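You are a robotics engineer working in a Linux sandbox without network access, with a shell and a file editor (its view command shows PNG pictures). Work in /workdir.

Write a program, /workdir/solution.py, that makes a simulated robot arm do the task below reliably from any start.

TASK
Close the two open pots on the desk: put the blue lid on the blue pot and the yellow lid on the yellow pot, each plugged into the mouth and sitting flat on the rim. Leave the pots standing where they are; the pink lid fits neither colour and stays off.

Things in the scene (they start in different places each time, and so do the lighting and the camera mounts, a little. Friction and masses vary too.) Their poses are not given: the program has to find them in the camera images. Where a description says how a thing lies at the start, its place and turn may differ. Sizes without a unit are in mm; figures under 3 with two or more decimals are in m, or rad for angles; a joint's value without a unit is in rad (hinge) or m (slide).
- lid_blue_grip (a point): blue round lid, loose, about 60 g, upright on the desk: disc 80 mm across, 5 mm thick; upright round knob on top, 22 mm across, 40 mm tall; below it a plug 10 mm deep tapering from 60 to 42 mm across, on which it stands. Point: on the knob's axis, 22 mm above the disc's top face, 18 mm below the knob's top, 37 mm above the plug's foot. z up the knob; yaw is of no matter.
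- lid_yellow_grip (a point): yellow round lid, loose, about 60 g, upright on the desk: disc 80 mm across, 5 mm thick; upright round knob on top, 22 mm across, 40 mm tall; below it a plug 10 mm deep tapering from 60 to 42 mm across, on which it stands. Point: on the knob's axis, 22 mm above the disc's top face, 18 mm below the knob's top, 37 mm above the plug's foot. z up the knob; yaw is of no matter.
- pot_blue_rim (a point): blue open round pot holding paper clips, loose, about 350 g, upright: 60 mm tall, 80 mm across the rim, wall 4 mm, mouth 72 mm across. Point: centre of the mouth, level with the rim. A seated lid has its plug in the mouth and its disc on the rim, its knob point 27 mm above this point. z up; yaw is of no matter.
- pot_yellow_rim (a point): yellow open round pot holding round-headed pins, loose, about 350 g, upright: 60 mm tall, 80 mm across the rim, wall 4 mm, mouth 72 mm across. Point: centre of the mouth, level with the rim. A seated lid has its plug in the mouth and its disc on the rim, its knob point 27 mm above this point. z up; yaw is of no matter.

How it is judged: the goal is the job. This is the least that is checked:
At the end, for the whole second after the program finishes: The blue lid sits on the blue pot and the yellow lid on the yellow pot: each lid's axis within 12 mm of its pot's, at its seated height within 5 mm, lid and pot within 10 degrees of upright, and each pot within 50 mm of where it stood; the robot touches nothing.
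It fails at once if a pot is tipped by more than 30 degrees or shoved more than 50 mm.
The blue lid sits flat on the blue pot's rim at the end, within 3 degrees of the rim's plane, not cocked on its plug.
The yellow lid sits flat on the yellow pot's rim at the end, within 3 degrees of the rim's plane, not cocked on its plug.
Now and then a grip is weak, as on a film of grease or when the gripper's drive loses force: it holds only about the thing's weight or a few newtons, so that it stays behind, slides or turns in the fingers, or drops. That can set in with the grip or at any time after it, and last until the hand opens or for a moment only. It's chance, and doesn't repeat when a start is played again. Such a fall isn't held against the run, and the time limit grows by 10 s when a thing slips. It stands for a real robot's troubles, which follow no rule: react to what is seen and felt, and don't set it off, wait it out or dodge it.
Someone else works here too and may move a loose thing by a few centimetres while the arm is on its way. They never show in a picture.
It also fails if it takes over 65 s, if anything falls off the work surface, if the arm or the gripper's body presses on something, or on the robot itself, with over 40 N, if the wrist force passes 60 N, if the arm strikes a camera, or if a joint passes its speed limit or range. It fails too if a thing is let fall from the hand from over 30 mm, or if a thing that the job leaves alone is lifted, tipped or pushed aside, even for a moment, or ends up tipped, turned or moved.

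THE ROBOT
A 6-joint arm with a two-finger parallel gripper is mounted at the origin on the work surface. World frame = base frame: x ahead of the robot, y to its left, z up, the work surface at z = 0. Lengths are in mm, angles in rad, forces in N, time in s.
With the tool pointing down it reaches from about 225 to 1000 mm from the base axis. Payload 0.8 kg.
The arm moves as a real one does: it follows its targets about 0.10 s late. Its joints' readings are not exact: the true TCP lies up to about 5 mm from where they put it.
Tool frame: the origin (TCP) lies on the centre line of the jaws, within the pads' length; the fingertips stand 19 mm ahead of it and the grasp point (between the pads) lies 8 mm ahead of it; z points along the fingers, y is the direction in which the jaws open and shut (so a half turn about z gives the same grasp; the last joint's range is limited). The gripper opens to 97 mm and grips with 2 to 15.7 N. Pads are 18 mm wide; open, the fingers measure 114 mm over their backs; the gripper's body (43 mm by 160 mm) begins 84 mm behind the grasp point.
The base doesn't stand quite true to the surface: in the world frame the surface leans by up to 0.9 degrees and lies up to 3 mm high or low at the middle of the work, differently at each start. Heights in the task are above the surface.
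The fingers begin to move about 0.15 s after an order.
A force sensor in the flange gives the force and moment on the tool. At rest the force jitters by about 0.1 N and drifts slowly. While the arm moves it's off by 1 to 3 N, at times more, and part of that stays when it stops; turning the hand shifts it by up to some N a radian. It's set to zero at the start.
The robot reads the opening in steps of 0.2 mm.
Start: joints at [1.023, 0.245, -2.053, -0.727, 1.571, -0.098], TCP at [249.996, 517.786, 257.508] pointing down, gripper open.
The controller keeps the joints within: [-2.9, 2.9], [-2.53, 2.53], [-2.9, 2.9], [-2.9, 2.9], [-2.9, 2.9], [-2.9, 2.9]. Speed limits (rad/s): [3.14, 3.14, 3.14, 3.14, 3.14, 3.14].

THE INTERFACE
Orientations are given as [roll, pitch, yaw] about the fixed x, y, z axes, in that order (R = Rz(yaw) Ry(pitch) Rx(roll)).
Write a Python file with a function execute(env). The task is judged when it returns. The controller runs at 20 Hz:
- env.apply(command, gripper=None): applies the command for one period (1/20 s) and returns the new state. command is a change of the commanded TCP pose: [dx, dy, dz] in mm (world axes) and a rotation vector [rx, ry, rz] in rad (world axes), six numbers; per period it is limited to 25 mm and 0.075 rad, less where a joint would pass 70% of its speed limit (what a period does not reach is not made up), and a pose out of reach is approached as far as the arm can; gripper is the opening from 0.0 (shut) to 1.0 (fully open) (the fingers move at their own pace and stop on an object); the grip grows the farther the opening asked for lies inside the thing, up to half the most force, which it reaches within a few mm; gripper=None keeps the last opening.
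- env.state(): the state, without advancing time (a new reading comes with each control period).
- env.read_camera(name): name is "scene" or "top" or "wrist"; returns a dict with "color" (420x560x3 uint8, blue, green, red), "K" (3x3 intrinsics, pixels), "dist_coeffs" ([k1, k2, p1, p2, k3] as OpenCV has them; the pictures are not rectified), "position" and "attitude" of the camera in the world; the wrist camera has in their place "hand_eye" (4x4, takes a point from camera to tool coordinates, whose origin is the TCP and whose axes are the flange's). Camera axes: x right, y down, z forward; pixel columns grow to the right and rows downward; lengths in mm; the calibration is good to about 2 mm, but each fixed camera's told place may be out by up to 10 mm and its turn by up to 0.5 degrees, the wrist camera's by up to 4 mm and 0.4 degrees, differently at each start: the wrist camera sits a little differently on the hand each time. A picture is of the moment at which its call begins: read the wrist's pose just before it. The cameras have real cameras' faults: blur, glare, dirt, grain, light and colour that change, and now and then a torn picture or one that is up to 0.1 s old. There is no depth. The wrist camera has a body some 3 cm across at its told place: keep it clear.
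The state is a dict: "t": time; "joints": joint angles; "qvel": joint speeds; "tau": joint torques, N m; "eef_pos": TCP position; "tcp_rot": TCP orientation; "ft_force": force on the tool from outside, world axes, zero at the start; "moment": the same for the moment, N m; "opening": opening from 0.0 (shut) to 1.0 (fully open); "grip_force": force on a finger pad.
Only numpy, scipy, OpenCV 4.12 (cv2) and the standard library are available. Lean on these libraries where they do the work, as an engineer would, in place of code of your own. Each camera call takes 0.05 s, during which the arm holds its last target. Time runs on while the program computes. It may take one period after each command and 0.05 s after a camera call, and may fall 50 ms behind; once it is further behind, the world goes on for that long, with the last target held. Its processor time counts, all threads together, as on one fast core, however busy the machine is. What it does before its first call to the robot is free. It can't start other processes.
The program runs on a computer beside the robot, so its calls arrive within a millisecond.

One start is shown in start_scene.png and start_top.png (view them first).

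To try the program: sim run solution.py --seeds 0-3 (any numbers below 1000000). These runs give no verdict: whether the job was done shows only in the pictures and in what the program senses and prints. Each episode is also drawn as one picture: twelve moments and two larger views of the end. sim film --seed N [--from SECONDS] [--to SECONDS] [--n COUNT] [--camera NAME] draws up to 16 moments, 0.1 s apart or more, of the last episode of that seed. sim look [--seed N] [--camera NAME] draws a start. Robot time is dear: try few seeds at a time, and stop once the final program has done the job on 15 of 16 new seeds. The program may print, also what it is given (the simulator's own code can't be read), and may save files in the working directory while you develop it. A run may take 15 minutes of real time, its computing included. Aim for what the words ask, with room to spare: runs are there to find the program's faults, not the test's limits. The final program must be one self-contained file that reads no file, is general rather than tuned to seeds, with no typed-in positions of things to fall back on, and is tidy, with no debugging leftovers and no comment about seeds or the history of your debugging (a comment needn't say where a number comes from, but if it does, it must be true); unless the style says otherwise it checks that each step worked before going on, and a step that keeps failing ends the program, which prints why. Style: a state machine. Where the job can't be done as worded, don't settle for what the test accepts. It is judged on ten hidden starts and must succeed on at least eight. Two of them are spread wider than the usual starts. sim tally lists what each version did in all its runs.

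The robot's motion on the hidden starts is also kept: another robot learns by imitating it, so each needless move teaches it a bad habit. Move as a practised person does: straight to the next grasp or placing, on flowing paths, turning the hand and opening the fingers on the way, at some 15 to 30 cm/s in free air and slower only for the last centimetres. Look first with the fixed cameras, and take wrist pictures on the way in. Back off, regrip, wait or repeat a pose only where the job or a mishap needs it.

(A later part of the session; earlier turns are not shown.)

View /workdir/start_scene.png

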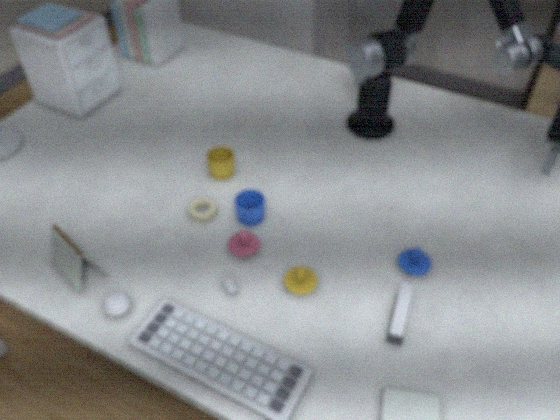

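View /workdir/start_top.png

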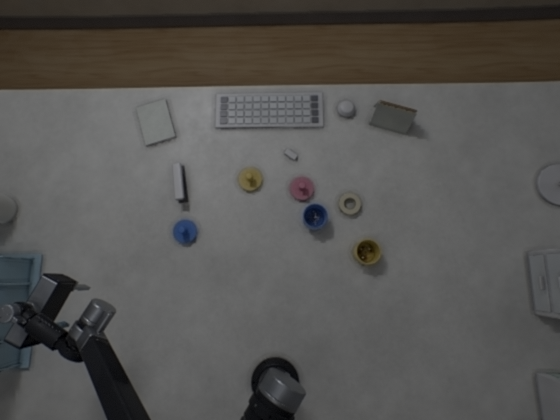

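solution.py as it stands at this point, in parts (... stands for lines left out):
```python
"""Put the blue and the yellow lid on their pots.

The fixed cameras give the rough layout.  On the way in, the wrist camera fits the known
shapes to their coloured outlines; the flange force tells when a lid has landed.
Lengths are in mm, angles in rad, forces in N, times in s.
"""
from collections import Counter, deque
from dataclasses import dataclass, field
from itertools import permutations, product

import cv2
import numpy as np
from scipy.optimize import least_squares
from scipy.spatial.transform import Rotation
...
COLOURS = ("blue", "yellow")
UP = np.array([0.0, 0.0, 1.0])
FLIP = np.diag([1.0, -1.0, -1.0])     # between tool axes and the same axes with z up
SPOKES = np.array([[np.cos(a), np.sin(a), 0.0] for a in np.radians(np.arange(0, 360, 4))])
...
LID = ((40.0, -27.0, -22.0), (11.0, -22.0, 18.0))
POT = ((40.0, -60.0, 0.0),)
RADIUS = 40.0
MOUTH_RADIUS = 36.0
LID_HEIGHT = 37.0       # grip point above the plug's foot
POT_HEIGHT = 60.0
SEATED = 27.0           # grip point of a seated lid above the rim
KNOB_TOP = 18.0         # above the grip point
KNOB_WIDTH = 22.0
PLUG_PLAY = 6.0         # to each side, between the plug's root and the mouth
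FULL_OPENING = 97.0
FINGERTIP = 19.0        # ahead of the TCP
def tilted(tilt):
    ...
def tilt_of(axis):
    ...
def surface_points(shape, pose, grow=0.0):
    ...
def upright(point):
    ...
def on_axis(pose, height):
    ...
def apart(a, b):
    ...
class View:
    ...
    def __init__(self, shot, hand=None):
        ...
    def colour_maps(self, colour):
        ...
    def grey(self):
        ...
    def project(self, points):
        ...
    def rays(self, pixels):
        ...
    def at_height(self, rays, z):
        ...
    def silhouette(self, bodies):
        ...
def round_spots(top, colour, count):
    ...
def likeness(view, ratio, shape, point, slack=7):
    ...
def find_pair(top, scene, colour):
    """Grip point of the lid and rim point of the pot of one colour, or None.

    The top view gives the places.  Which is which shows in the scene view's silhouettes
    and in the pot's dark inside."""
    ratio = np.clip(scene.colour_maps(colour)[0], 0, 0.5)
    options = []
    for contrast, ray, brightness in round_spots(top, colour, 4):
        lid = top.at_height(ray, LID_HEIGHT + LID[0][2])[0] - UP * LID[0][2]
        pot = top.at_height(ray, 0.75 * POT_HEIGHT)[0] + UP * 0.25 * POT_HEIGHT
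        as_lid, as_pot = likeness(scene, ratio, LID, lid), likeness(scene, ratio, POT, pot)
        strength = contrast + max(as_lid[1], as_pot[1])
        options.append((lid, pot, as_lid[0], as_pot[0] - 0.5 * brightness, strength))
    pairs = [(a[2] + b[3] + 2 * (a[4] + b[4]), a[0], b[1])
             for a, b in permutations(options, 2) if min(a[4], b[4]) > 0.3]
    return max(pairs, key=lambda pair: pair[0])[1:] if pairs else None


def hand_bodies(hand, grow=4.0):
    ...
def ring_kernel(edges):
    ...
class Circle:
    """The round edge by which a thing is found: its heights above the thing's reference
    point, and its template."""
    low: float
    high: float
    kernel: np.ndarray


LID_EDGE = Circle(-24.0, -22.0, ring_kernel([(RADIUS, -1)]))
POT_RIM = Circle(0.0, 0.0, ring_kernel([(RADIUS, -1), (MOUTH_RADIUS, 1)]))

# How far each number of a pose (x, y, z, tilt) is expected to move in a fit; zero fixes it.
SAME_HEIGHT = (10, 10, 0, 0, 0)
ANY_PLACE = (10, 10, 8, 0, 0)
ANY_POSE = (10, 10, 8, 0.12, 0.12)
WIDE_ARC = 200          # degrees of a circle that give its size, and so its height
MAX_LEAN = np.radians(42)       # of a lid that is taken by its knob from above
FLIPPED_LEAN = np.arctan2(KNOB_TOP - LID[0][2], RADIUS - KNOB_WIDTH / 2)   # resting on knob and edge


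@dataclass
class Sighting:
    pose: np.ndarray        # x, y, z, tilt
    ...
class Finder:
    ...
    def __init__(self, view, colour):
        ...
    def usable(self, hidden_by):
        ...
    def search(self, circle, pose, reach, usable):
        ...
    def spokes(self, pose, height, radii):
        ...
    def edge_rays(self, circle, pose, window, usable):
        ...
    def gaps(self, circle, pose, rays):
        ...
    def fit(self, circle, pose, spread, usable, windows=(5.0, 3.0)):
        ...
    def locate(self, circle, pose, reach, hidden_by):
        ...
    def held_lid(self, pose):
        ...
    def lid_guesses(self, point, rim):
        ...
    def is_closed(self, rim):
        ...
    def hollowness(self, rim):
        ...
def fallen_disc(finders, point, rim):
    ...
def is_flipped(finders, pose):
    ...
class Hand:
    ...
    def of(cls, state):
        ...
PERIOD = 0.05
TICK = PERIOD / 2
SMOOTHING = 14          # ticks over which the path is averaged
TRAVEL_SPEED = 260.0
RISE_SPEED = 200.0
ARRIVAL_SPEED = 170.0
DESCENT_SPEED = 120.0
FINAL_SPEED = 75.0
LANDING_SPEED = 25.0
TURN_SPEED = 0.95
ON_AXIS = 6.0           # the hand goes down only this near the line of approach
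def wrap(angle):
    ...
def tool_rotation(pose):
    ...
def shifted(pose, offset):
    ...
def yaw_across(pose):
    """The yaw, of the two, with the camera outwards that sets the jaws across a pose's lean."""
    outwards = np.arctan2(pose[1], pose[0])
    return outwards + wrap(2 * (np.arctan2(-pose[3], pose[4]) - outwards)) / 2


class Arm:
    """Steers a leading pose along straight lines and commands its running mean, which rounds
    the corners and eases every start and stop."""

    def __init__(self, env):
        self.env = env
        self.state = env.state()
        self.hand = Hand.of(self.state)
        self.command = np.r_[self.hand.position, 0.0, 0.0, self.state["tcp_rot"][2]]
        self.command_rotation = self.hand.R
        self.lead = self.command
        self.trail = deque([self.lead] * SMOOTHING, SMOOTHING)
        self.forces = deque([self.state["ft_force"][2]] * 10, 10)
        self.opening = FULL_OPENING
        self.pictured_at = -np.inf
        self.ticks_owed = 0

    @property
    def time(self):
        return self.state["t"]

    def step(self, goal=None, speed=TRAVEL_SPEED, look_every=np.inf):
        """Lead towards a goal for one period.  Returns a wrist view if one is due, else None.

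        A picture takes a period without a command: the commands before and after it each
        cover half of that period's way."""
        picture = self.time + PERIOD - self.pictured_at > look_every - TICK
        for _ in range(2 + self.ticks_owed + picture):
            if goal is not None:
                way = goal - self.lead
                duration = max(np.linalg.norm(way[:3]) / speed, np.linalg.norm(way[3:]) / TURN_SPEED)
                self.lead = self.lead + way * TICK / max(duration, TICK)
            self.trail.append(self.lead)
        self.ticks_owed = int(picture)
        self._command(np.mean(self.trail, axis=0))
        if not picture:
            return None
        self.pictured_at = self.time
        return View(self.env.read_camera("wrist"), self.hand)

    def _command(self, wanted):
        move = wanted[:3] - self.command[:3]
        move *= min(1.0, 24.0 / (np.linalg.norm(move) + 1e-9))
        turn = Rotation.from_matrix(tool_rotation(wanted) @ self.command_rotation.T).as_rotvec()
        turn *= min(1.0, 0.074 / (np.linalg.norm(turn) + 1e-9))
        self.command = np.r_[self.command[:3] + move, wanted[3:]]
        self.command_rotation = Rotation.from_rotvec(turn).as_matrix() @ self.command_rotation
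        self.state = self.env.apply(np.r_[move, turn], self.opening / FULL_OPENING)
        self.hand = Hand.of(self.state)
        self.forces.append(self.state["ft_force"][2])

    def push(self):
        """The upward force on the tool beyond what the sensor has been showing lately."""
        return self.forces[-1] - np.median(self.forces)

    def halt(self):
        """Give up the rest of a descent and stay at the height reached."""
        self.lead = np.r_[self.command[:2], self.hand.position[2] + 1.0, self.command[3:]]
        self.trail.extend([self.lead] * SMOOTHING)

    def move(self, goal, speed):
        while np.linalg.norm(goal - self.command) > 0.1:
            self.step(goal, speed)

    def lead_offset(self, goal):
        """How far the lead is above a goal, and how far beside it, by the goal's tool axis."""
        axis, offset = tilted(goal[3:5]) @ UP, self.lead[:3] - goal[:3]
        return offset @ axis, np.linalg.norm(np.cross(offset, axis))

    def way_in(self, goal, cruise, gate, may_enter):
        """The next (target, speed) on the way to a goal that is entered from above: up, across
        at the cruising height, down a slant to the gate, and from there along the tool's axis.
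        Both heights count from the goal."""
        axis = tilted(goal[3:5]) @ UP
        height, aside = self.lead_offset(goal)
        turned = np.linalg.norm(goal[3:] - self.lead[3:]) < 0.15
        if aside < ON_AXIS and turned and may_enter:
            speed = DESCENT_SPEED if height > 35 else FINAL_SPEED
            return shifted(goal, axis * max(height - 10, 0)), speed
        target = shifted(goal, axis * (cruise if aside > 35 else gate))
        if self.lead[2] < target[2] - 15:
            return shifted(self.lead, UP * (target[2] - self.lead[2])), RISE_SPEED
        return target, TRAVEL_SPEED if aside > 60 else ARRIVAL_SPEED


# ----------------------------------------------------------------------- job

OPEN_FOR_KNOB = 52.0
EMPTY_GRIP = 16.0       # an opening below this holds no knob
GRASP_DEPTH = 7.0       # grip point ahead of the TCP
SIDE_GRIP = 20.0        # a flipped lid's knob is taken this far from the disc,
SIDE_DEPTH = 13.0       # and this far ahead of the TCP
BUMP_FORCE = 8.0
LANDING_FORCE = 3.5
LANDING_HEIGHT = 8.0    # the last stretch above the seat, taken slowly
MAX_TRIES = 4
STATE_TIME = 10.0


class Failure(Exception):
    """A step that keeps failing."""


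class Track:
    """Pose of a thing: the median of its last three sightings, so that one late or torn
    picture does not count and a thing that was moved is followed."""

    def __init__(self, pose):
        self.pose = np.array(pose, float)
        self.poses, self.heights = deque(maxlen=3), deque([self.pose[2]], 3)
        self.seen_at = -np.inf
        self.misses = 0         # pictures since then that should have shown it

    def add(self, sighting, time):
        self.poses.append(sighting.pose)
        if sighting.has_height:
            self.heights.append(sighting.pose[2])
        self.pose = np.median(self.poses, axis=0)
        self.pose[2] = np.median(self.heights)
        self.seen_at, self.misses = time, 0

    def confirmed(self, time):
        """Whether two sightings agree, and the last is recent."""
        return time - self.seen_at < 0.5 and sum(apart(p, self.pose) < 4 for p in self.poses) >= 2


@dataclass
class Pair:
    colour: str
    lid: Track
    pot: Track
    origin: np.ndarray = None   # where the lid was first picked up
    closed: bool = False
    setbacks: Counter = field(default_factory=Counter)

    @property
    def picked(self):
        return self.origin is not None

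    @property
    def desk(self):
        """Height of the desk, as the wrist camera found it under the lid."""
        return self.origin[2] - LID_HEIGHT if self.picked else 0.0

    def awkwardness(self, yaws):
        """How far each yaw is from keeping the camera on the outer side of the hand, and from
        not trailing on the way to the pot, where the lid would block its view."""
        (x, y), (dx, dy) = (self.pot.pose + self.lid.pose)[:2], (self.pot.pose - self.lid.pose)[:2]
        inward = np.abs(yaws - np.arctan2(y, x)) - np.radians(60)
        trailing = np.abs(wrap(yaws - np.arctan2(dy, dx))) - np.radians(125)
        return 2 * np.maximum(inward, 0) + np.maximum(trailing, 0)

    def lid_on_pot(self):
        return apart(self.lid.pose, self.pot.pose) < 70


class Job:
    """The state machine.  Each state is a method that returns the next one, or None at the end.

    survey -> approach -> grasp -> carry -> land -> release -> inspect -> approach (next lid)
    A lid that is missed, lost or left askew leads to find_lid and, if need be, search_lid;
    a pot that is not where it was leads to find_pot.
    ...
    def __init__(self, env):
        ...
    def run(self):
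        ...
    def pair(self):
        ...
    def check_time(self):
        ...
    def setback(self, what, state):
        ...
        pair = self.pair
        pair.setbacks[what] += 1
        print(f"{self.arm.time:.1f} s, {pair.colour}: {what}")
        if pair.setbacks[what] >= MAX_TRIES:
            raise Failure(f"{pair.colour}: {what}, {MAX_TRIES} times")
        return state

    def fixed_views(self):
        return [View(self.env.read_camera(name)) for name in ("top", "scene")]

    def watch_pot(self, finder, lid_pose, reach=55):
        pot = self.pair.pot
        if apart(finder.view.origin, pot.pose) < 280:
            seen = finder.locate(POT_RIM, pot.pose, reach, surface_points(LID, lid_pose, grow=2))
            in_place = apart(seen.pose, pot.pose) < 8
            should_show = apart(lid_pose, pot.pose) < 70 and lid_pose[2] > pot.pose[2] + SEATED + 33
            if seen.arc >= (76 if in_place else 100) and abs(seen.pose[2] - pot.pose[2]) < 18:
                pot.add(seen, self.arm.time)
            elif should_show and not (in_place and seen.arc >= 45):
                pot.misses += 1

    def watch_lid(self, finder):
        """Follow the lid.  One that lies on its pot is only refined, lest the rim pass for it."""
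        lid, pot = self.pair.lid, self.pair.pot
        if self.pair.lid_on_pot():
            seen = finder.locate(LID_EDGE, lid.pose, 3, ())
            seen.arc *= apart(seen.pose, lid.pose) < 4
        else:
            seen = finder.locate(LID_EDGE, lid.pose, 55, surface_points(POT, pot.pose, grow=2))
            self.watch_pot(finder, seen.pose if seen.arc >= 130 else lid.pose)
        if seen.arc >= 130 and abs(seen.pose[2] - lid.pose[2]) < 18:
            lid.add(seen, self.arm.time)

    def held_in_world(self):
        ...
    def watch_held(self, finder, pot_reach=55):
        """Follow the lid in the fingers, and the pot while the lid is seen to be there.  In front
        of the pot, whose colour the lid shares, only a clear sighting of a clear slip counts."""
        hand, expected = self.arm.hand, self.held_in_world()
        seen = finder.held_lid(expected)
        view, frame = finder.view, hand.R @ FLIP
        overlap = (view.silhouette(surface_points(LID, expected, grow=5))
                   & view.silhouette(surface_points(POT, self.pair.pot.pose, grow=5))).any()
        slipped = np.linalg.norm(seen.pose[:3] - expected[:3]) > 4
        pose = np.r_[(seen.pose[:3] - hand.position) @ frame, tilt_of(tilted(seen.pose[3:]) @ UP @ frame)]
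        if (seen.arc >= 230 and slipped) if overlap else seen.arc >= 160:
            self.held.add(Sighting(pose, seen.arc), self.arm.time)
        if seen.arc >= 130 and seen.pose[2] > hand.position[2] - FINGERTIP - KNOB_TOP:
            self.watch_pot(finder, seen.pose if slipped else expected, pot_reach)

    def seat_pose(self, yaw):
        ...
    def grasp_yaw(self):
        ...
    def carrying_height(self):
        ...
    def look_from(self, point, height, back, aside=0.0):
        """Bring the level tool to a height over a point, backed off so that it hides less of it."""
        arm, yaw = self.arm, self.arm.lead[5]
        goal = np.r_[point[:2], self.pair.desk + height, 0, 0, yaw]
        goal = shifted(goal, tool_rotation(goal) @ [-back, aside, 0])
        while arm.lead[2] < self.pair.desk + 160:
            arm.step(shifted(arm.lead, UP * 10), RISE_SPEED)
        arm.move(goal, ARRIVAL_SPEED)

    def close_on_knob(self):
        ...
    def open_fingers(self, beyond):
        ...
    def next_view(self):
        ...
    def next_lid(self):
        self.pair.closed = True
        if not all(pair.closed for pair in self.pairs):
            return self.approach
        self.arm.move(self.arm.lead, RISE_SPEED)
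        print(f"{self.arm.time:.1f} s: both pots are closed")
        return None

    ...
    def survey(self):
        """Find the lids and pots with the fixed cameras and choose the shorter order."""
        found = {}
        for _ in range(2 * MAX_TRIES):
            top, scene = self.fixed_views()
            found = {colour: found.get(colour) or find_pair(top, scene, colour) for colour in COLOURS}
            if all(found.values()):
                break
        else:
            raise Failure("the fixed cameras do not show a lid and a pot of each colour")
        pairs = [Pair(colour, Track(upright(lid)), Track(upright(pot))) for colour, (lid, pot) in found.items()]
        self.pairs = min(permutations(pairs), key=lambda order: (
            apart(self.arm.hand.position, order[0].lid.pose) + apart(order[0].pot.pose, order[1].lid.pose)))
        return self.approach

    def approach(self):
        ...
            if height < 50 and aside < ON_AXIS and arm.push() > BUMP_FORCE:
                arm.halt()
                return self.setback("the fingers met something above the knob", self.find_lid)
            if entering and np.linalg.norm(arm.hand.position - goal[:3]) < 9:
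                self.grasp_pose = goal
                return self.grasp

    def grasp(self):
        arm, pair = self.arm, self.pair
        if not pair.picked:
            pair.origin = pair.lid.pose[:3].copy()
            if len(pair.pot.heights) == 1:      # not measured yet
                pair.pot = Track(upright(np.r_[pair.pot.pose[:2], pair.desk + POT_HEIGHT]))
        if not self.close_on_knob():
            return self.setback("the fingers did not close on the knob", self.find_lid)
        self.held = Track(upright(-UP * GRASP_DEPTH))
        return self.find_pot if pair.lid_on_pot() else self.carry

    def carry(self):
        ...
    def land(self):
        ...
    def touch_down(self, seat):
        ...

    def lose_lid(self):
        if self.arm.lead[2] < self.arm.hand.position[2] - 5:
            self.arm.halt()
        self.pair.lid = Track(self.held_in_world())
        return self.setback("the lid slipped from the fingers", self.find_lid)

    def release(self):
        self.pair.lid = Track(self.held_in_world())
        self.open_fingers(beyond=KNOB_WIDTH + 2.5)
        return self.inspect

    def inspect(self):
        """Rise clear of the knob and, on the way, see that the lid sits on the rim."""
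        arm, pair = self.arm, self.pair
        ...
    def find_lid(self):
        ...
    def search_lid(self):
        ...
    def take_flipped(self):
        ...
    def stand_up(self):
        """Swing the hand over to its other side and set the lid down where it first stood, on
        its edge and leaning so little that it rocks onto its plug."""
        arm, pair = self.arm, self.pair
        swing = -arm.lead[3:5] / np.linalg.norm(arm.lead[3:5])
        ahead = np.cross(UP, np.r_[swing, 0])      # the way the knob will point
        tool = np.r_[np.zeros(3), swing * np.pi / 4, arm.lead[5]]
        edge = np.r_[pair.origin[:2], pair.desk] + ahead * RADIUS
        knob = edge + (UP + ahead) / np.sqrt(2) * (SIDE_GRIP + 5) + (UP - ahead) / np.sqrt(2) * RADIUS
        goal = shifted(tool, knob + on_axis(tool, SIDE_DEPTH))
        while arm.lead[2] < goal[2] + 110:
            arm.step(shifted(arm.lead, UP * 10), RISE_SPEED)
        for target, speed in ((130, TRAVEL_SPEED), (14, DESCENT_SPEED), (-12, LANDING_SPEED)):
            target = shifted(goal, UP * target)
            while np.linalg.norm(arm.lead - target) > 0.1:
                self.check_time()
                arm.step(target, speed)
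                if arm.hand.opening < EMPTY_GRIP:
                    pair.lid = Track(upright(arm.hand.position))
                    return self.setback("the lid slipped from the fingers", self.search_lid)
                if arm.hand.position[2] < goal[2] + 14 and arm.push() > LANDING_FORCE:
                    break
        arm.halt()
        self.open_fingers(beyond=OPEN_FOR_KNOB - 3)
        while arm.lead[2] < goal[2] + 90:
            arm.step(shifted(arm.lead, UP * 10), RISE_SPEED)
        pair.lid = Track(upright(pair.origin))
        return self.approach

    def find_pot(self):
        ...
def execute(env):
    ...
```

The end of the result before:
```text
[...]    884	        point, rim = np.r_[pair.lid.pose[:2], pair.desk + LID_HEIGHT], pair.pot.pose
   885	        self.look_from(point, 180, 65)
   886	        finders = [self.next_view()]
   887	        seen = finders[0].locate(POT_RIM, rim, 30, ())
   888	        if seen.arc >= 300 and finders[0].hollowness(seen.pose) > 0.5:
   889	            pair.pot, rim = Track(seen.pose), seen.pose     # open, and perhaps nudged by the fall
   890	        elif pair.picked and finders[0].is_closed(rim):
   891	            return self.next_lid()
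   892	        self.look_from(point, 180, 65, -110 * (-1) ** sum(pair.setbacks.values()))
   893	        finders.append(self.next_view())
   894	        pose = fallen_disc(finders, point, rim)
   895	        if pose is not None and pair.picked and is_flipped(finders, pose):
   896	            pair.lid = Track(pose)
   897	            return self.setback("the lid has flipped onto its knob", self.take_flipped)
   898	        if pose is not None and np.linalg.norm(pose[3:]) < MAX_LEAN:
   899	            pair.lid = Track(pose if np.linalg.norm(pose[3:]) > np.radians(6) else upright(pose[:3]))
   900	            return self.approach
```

```bash
cd /workdir; python3 - <<'E'
s=open('solution.py').read()
def rep(a,b,n=1):
    global s
    assert s.count(a)>=1,a
    s=s.replace(a,b)
rep('''The fixed cameras give the rough layout.  On the way in, the wrist camera fits the known
shapes to their coloured outlines; the flange force tells when a lid has landed.
Lengths are in mm, angles in rad, forces in N, times in s.
''','''The fixed cameras give the rough layout.  On the way in, the wrist camera measures the lid's
disc and the pot's rim as circles of known size; the flange force tells when a lid has landed.

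Lengths are in mm, forces in N, times in s, angles in rad except for arcs (degrees).  A thing's
pose is (x, y, z, tilt), the tilt a horizontal rotation vector; the tool's pose has a yaw as well.
''')
rep('''    options = []
    for contrast''','''    lids, pots = [], []
    for contrast''')
rep('''        as_lid, as_pot = likeness(scene, ratio, LID, lid), likeness(scene, ratio, POT, pot)
        strength = contrast + max(as_lid[1], as_pot[1])
        options.append((lid, pot, as_lid[0], as_pot[0] - 0.5 * brightness, strength))
    pairs = [(a[2] + b[3] + 2 * (a[4] + b[4]), a[0], b[1])
             for a, b in permutations(options, 2) if min(a[4], b[4]) > 0.3]
    return max(pairs, key=lambda pair: pair[0])[1:] if pairs else None
''','''        lid_match, lid_colour = likeness(scene, ratio, LID, lid)
        pot_match, pot_colour = likeness(scene, ratio, POT, pot)
        strength = contrast + max(lid_colour, pot_colour)
        if strength > 0.3:
            lids.append((lid, 2 * strength + lid_match))
            pots.append((pot, 2 * strength + pot_match - 0.5 * brightness))
    if len(lids) < 2:
        return None
    i, j = max(permutations(range(len(lids)), 2), key=lambda ij: lids[ij[0]][1] + pots[ij[1]][1])
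    return lids[i][0], pots[j][0]
''')
rep("LID_EDGE = Circle(-24.0, -22.0, ring_kernel([(RADIUS, -1)]))","LID_EDGE = Circle(-24.0, -22.0, ring_kernel([(RADIUS, -1)]))    # the upper edge of the disc")
rep("WIDE_ARC = 200          # degrees of a circle that give its size, and so its height\n","FAIR_ARC = 130          # enough of a circle to take it for a lid\nWIDE_ARC = 200          # enough of a circle to give its size, and so its height\n")
rep("seen.arc >= 130","seen.arc >= FAIR_ARC")
rep("abs(seen.pose[2] - pot.pose[2]) < 18","abs(seen.pose[2] - pot.pose[2]) < HEIGHT_GATE")
rep("abs(seen.pose[2] - lid.pose[2]) < 18","abs(seen.pose[2] - lid.pose[2]) < HEIGHT_GATE")
rep("BUMP_FORCE = 8.0","HEIGHT_GATE = 18.0      # a sighting further out in height is of something else\nBUMP_FORCE = 8.0")
rep("        if seen.arc >= FAIR_ARC and seen.pose[2] > hand.position[2] - FINGERTIP - KNOB_TOP:\n            self.watch_pot(finder, seen.pose if slipped else expected, pot_reach)",
"""        in_view = seen.arc >= FAIR_ARC and seen.pose[2] > hand.position[2] - FINGERTIP - KNOB_TOP
        if in_view or self.arm.state["grip_force"] > 0:
            self.watch_pot(finder, seen.pose if in_view and slipped else expected, pot_reach)""")
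rep("and the pot while the lid is seen to be there.  In front\n        of the pot, whose colour the lid shares, only a clear sighting of a clear slip counts.","and the pot unless the lid has gone and may lie on it.  In\n        front of the pot, whose colour it shares, only a clear sighting of a clear slip counts.")
rep('''    def watch_pot(self, finder, lid_pose, reach=55):
''','''    def watch_pot(self, finder, lid_pose, reach=55):
        """Follow the pot, of whose rim the lid may leave only a short arc in sight."""
''')
rep('''    def grasp(self):
''','''    def grasp(self):
        """Close on the knob.  A lid taken off its pot has hidden the rim, which is then found anew."""
''')
rep('''    def release(self):
''','''    def release(self):
        """Let go of the lid, which rests on the rim."""
''')
rep('''            seen.arc *= apart(seen.pose, lid.pose) < 4
''','''            if apart(seen.pose, lid.pose) > 4:
                return
''')
rep('''    def fixed_views(self):
        return [View(self.env.read_camera(name)) for name in ("top", "scene")]

''','')
rep("top, scene = self.fixed_views()",'top, scene = View(self.env.read_camera("top")), View(self.env.read_camera("scene"))')
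rep('''        self.pair.closed = True
        if not all''','''        print(f"{self.arm.time:.1f} s, {self.pair.colour}: the lid sits on the rim")
        self.pair.closed = True
        if not all''')
rep('''        print(f"{self.arm.time:.1f} s: both pots are closed")
''','')
rep('''        while arm.lead[2] < self.pair.desk + 160:
            arm.step(shifted(arm.lead, UP * 10), RISE_SPEED)
''','''        arm.rise_to(self.pair.desk + 160)
''')
rep('''        while arm.lead[2] < goal[2] + 110:
            arm.step(shifted(arm.lead, UP * 10), RISE_SPEED)
''','''        arm.rise_to(goal[2] + 110)
''')
rep('''        while arm.lead[2] < goal[2] + 90:
            arm.step(shifted(arm.lead, UP * 10), RISE_SPEED)
''','''        arm.rise_to(goal[2] + 90)
''')
rep('''    def lead_offset(''','''    def rise_to(self, z):
        """Lead straight up to a height, leaving the hand under way."""
        while self.lead[2] < z:
            self.step(shifted(self.lead, UP * 10), RISE_SPEED)

    def lead_offset(''')
rep('''    a pot that is not where it was leads to find_pot.''','''    one that has flipped over to take_flipped and stand_up.  A missing pot leads to find_pot.''')
rep('''        for target, speed in ((130, TRAVEL_SPEED), (14, DESCENT_SPEED), (-12, LANDING_SPEED)):
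            target = shifted(goal, UP * target)''','''        for height, speed in ((130, TRAVEL_SPEED), (14, DESCENT_SPEED), (-12, LANDING_SPEED)):
            target = shifted(goal, UP * height)''')
rep('"""The yaw, of the two, with the camera outwards that sets the jaws across a pose\'s lean."""','"""Of the two yaws that set the jaws across a pose\'s lean, the one with the camera outwards."""')
open('solution.py','w').write(s)
E
sed -n '/def search_lid/,$p' solution.py | tail -85; sim run solution.py --seeds 100-107 | grep -v -e printed -e drawn
```

```text
        if seen.arc >= 300 and finders[0].hollowness(seen.pose) > 0.5:
            pair.pot, rim = Track(seen.pose), seen.pose     # open, and perhaps nudged by the fall
        elif pair.picked and finders[0].is_closed(rim):
            return self.next_lid()
        self.look_from(point, 180, 65, -110 * (-1) ** sum(pair.setbacks.values()))
        finders.append(self.next_view())
        pose = fallen_disc(finders, point, rim)
        if pose is not None and pair.picked and is_flipped(finders, pose):
            pair.lid = Track(pose)
            return self.setback("the lid has flipped onto its knob", self.take_flipped)
        if pose is not None and np.linalg.norm(pose[3:]) < MAX_LEAN:
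            pair.lid = Track(pose if np.linalg.norm(pose[3:]) > np.radians(6) else upright(pose[:3]))
            return self.approach
        top = View(self.env.read_camera("top"))
        for contrast, ray, _ in round_spots(top, pair.colour, 2):
            spot = top.at_height(ray, point[2])[0]
            if contrast > 0.2 and apart(spot, rim) > 60:
                pair.lid = Track(upright(spot))
        return self.setback("the lid is not to be seen where its knob can be taken", self.search_lid)

    def take_flipped(self):
        """Take a flipped lid's knob from the side, coming in alongside the disc."""
        arm, disc = self.arm, self.pair.lid.pose
        lean = np.linalg.norm(disc[3:])
        knob = np.r_[on_axis(disc, LID[0][1] - SIDE_GRIP), disc[3:] * (lean - np.pi / 2) / lean]
        goal = self.grasp_pose = np.r_[on_axis(knob, SIDE_DEPTH), knob[3:], yaw_across(knob)]
        while np.linalg.norm(arm.hand.position - goal[:3]) > 6:
            self.check_time()
            arm.step(*arm.way_in(goal, 150, 80, True))
            if arm.lead_offset(goal)[0] < 60 and arm.push() > BUMP_FORCE:
                arm.halt()
                break
        if self.close_on_knob():
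            return self.stand_up
        self.open_fingers(beyond=KNOB_WIDTH + 10)
        arm.move(np.r_[on_axis(arm.lead, 60), arm.lead[3:]], DESCENT_SPEED)
        return self.setback("the fingers did not close on the knob", self.search_lid)

    def stand_up(self):
        """Swing the hand over to its other side and set the lid down where it first stood, on
        its edge and leaning so little that it rocks onto its plug."""
        arm, pair = self.arm, self.pair
        swing = -arm.lead[3:5] / np.linalg.norm(arm.lead[3:5])
        ahead = np.cross(UP, np.r_[swing, 0])      # the way the knob will point
        tool = np.r_[np.zeros(3), swing * np.pi / 4, arm.lead[5]]
        edge = np.r_[pair.origin[:2], pair.desk] + ahead * RADIUS
        knob = edge + (UP + ahead) / np.sqrt(2) * (SIDE_GRIP + 5) + (UP - ahead) / np.sqrt(2) * RADIUS
        goal = shifted(tool, knob + on_axis(tool, SIDE_DEPTH))
        arm.rise_to(goal[2] + 110)
        for height, speed in ((130, TRAVEL_SPEED), (14, DESCENT_SPEED), (-12, LANDING_SPEED)):
            target = shifted(goal, UP * height)
            while np.linalg.norm(arm.lead - target) > 0.1:
                self.check_time()
                arm.step(target, speed)
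                if arm.hand.opening < EMPTY_GRIP:
                    pair.lid = Track(upright(arm.hand.position))
                    return self.setback("the lid slipped from the fingers", self.search_lid)
                if arm.hand.position[2] < goal[2] + 14 and arm.push() > LANDING_FORCE:
                    break
        arm.halt()
        self.open_fingers(beyond=OPEN_FOR_KNOB - 3)
        arm.rise_to(goal[2] + 90)
        pair.lid = Track(upright(pair.origin))
        return self.approach

    def find_pot(self):
        """Lift the lid out of the camera's way and look for the pot over a wider area."""
        arm, pair = self.arm, self.pair
        self.look_from(pair.pot.pose, 185, 85)
        if arm.hand.opening < EMPTY_GRIP:
            pair.lid = Track(pair.pot.pose)
            return self.setback("the lid slipped from the fingers", self.find_lid)
        pair.pot = Track(pair.pot.pose)
        for _ in range(6):
            self.watch_held(self.next_view(), pot_reach=100)
            if pair.pot.confirmed(arm.time):
                return self.carry
        return self.setback("the pot does not show in the wrist camera", self.find_pot)


def execute(env):
    try:
        Job(env).run()
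    except Failure as failure:
        print(f"Stopped: {failure}")
seed 100: ran (14.65 s)
  peaks (forces smoothed over 0.04 s; joint_speed as a share of its limit): {'wrist_N': 12.53, 'joint_speed': 0.24}
    6.9 s, yellow: the lid sits on the rim
    13.1 s, blue: the lid sits on the rim
seed 101: ran (14.05 s)
  peaks (forces smoothed over 0.04 s; joint_speed as a share of its limit): {'wrist_N': 9.26, 'joint_speed': 0.23}
    6.7 s, yellow: the lid sits on the rim
    12.4 s, blue: the lid sits on the rim
seed 102: ran (13.95 s)
  peaks (forces smoothed over 0.04 s; joint_speed as a share of its limit): {'wrist_N': 12.31, 'joint_speed': 0.24}; upsets: ['lid_blue was moved 26 mm at 1.9 s']
    6.8 s, yellow: the lid sits on the rim
    12.3 s, blue: the lid sits on the rim
seed 103: ran (16.3 s)
  peaks (forces smoothed over 0.04 s; joint_speed as a share of its limit): {'wrist_N': 11.77, 'joint_speed': 0.22}; upsets: ['lid_blue was moved 18 mm at 1.1 s']
    6.3 s, blue: the lid sits on the rim
    14.7 s, yellow: the lid sits on the rim
seed 104: ran (13.45 s)
  peaks (forces smoothed over 0.04 s; joint_speed as a share of its limit): {'wrist_N': 11.33, 'joint_speed': 0.25}
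    6.8 s, yellow: the lid sits on the rim
    11.8 s, blue: the lid sits on the rim
seed 105: ran (14.7 s)
  peaks (forces smoothed over 0.04 s; joint_speed as a share of its limit): {'wrist_N': 11.7, 'joint_speed': 0.23}; upsets: ['lid_blue was moved 29 mm at 1.3 s']
    7.3 s, blue: the lid sits on the rim
    13.1 s, yellow: the lid sits on the rim
seed 106: ran (14.6 s)
  peaks (forces smoothed over 0.04 s; joint_speed as a share of its limit): {'wrist_N': 15.05, 'joint_speed': 0.23}
    7.2 s, yellow: the lid sits on the rim
    12.9 s, blue: the lid sits on the rim
seed 107: ran (14.9 s)
  peaks (forces smoothed over 0.04 s; joint_speed as a share of its limit): {'wrist_N': 14.02, 'joint_speed': 0.22}
    7.8 s, blue: the lid sits on the rim
    13.2 s, yellow: the lid sits on the rim
8 run
```

```bash
cd /workdir; python3 - <<'E'
s=open('solution.py').read()
a='''                arm.halt()
                break
        if self.close_on_knob():'''
assert a in s
s=s.replace(a,'''                arm.halt()
                self.grasp_pose = arm.lead
                break
        if self.close_on_knob():''')
open('solution.py','w').write(s)
E
sim run solution.py --seeds 200-215 > d/final.txt; grep -v -e printed -e drawn d/final.txt | sed 's/(forces.*limit)//'
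cat > ends.py <<'E'
import cv2,glob,sys,numpy as np,os
ims=[]
for s in sys.argv[1:]:
    f=max(glob.glob(f'pics/film_*_{s}.png'),key=os.path.getmtime); im=cv2.imread(f)
    t=np.hstack([im[790:1000,210:420],cv2.resize(im[505:645,945:1155],None,fx=1.5,fy=1.5,interpolation=cv2.INTER_CUBIC),cv2.resize(im[505:645,45:255] if 0 else im[55:195,45:255],None,fx=1.5,fy=1.5,interpolation=cv2.INTER_CUBIC)])
    cv2.putText(t,s,(5,20),0,.7,(0,0,255),2); ims.append(t)
cv2.imwrite('d/a.png',np.vstack([np.hstack(ims[i:i+2]) for i in range(0,len(ims),2)]))
E
python3 ends.py $(seq 200 215); cp d/a.png d/b.png; python3 ends.py $(seq 100 107)
```

View /workdir/d/b.png

View /workdir/d/a.png

```text
seed 200: ran (27.21 s, 0.91 s of it while the program computed)
  peaks : {'wrist_N': 14.07, 'joint_speed': 0.28}
    7.3 s, yellow: the lid sits on the rim
    9.8 s, blue: the lid slipped from the fingers
    16.8 s, blue: the lid does not sit on the rim
    25.6 s, blue: the lid sits on the rim
seed 201: ran (14.85 s)
  peaks : {'wrist_N': 12.75, 'joint_speed': 0.22}
    7.3 s, yellow: the lid sits on the rim
    13.2 s, blue: the lid sits on the rim
seed 202: ran (13.85 s)
  peaks : {'wrist_N': 12.15, 'joint_speed': 0.26}
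    7.0 s, blue: the lid sits on the rim
    12.2 s, yellow: the lid sits on the rim
seed 203: ran (14.85 s)
  peaks : {'wrist_N': 11.97, 'joint_speed': 0.24}; upsets: ['lid_blue was moved 23 mm at 7.2 s']
    6.5 s, yellow: the lid sits on the rim
    13.2 s, blue: the lid sits on the rim
seed 204: ran (14.4 s)
  peaks : {'wrist_N': 12.38, 'joint_speed': 0.27}
    6.5 s, blue: the lid sits on the rim
    12.8 s, yellow: the lid sits on the rim
seed 205: ran (15.7 s)
  peaks : {'wrist_N': 10.77, 'joint_speed': 0.23}; upsets: ['lid_blue was moved 21 mm at 2.1 s']
    7.2 s, blue: the lid sits on the rim
    14.1 s, yellow: the lid sits on the rim
seed 206: ran (15.4 s)
  peaks : {'wrist_N': 15.17, 'joint_speed': 0.2}; upsets: ['lid_blue was moved 22 mm at 1.8 s']
    7.2 s, blue: the lid sits on the rim
    13.8 s, yellow: the lid sits on the rim
seed 207: ran (13.6 s)
  peaks : {'wrist_N': 10.56, 'joint_speed': 0.27}; upsets: ['lid_blue was moved 16 mm at 1.4 s']
    6.5 s, yellow: the lid sits on the rim
    11.9 s, blue: the lid sits on the rim
seed 208: ran (17.75 s)
  peaks : {'wrist_N': 10.03, 'joint_speed': 0.22}
    4.3 s, yellow: the lid slipped from the fingers
    9.8 s, yellow: the lid sits on the rim
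    16.1 s, blue: the lid sits on the rim
seed 209: ran (14.25 s)
  peaks : {'wrist_N': 12.51, 'joint_speed': 0.29}
    7.0 s, blue: the lid sits on the rim
    12.6 s, yellow: the lid sits on the rim
seed 210: ran (14.4 s)
  peaks : {'wrist_N': 14.54, 'joint_speed': 0.27}; upsets: ['lid_blue was moved 23 mm at 2.4 s']
    7.1 s, yellow: the lid sits on the rim
    12.8 s, blue: the lid sits on the rim
seed 211: ran (20.0 s)
  peaks : {'wrist_N': 9.55, 'joint_speed': 0.24}; upsets: ['lid_blue was moved 22 mm at 6.5 s']
    9.3 s, yellow: the lid sits on the rim
    12.3 s, blue: the lid slipped from the fingers
    18.4 s, blue: the lid sits on the rim
seed 212: ran (17.2 s)
  peaks : {'wrist_N': 11.13, 'joint_speed': 0.24}
    4.3 s, yellow: the lid slipped from the fingers
    9.8 s, yellow: the lid sits on the rim
    15.6 s, blue: the lid sits on the rim
seed 213: ran (15.35 s)
  peaks : {'wrist_N': 10.8, 'joint_speed': 0.28}
    6.8 s, yellow: the lid sits on the rim
    13.7 s, blue: the lid sits on the rim
seed 214: ran (14.25 s)
  peaks : {'wrist_N': 13.87, 'joint_speed': 0.25}; upsets: ['lid_blue was moved 24 mm at 2.0 s']
    6.7 s, blue: the lid sits on the rim
    12.6 s, yellow: the lid sits on the rim
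seed 215: ran (14.5 s)
  peaks : {'wrist_N': 13.28, 'joint_speed': 0.24}; upsets: ['lid_blue was moved 25 mm at 2.1 s']
    7.0 s, blue: the lid sits on the rim
    12.8 s, yellow: the lid sits on the rim
16 run
```

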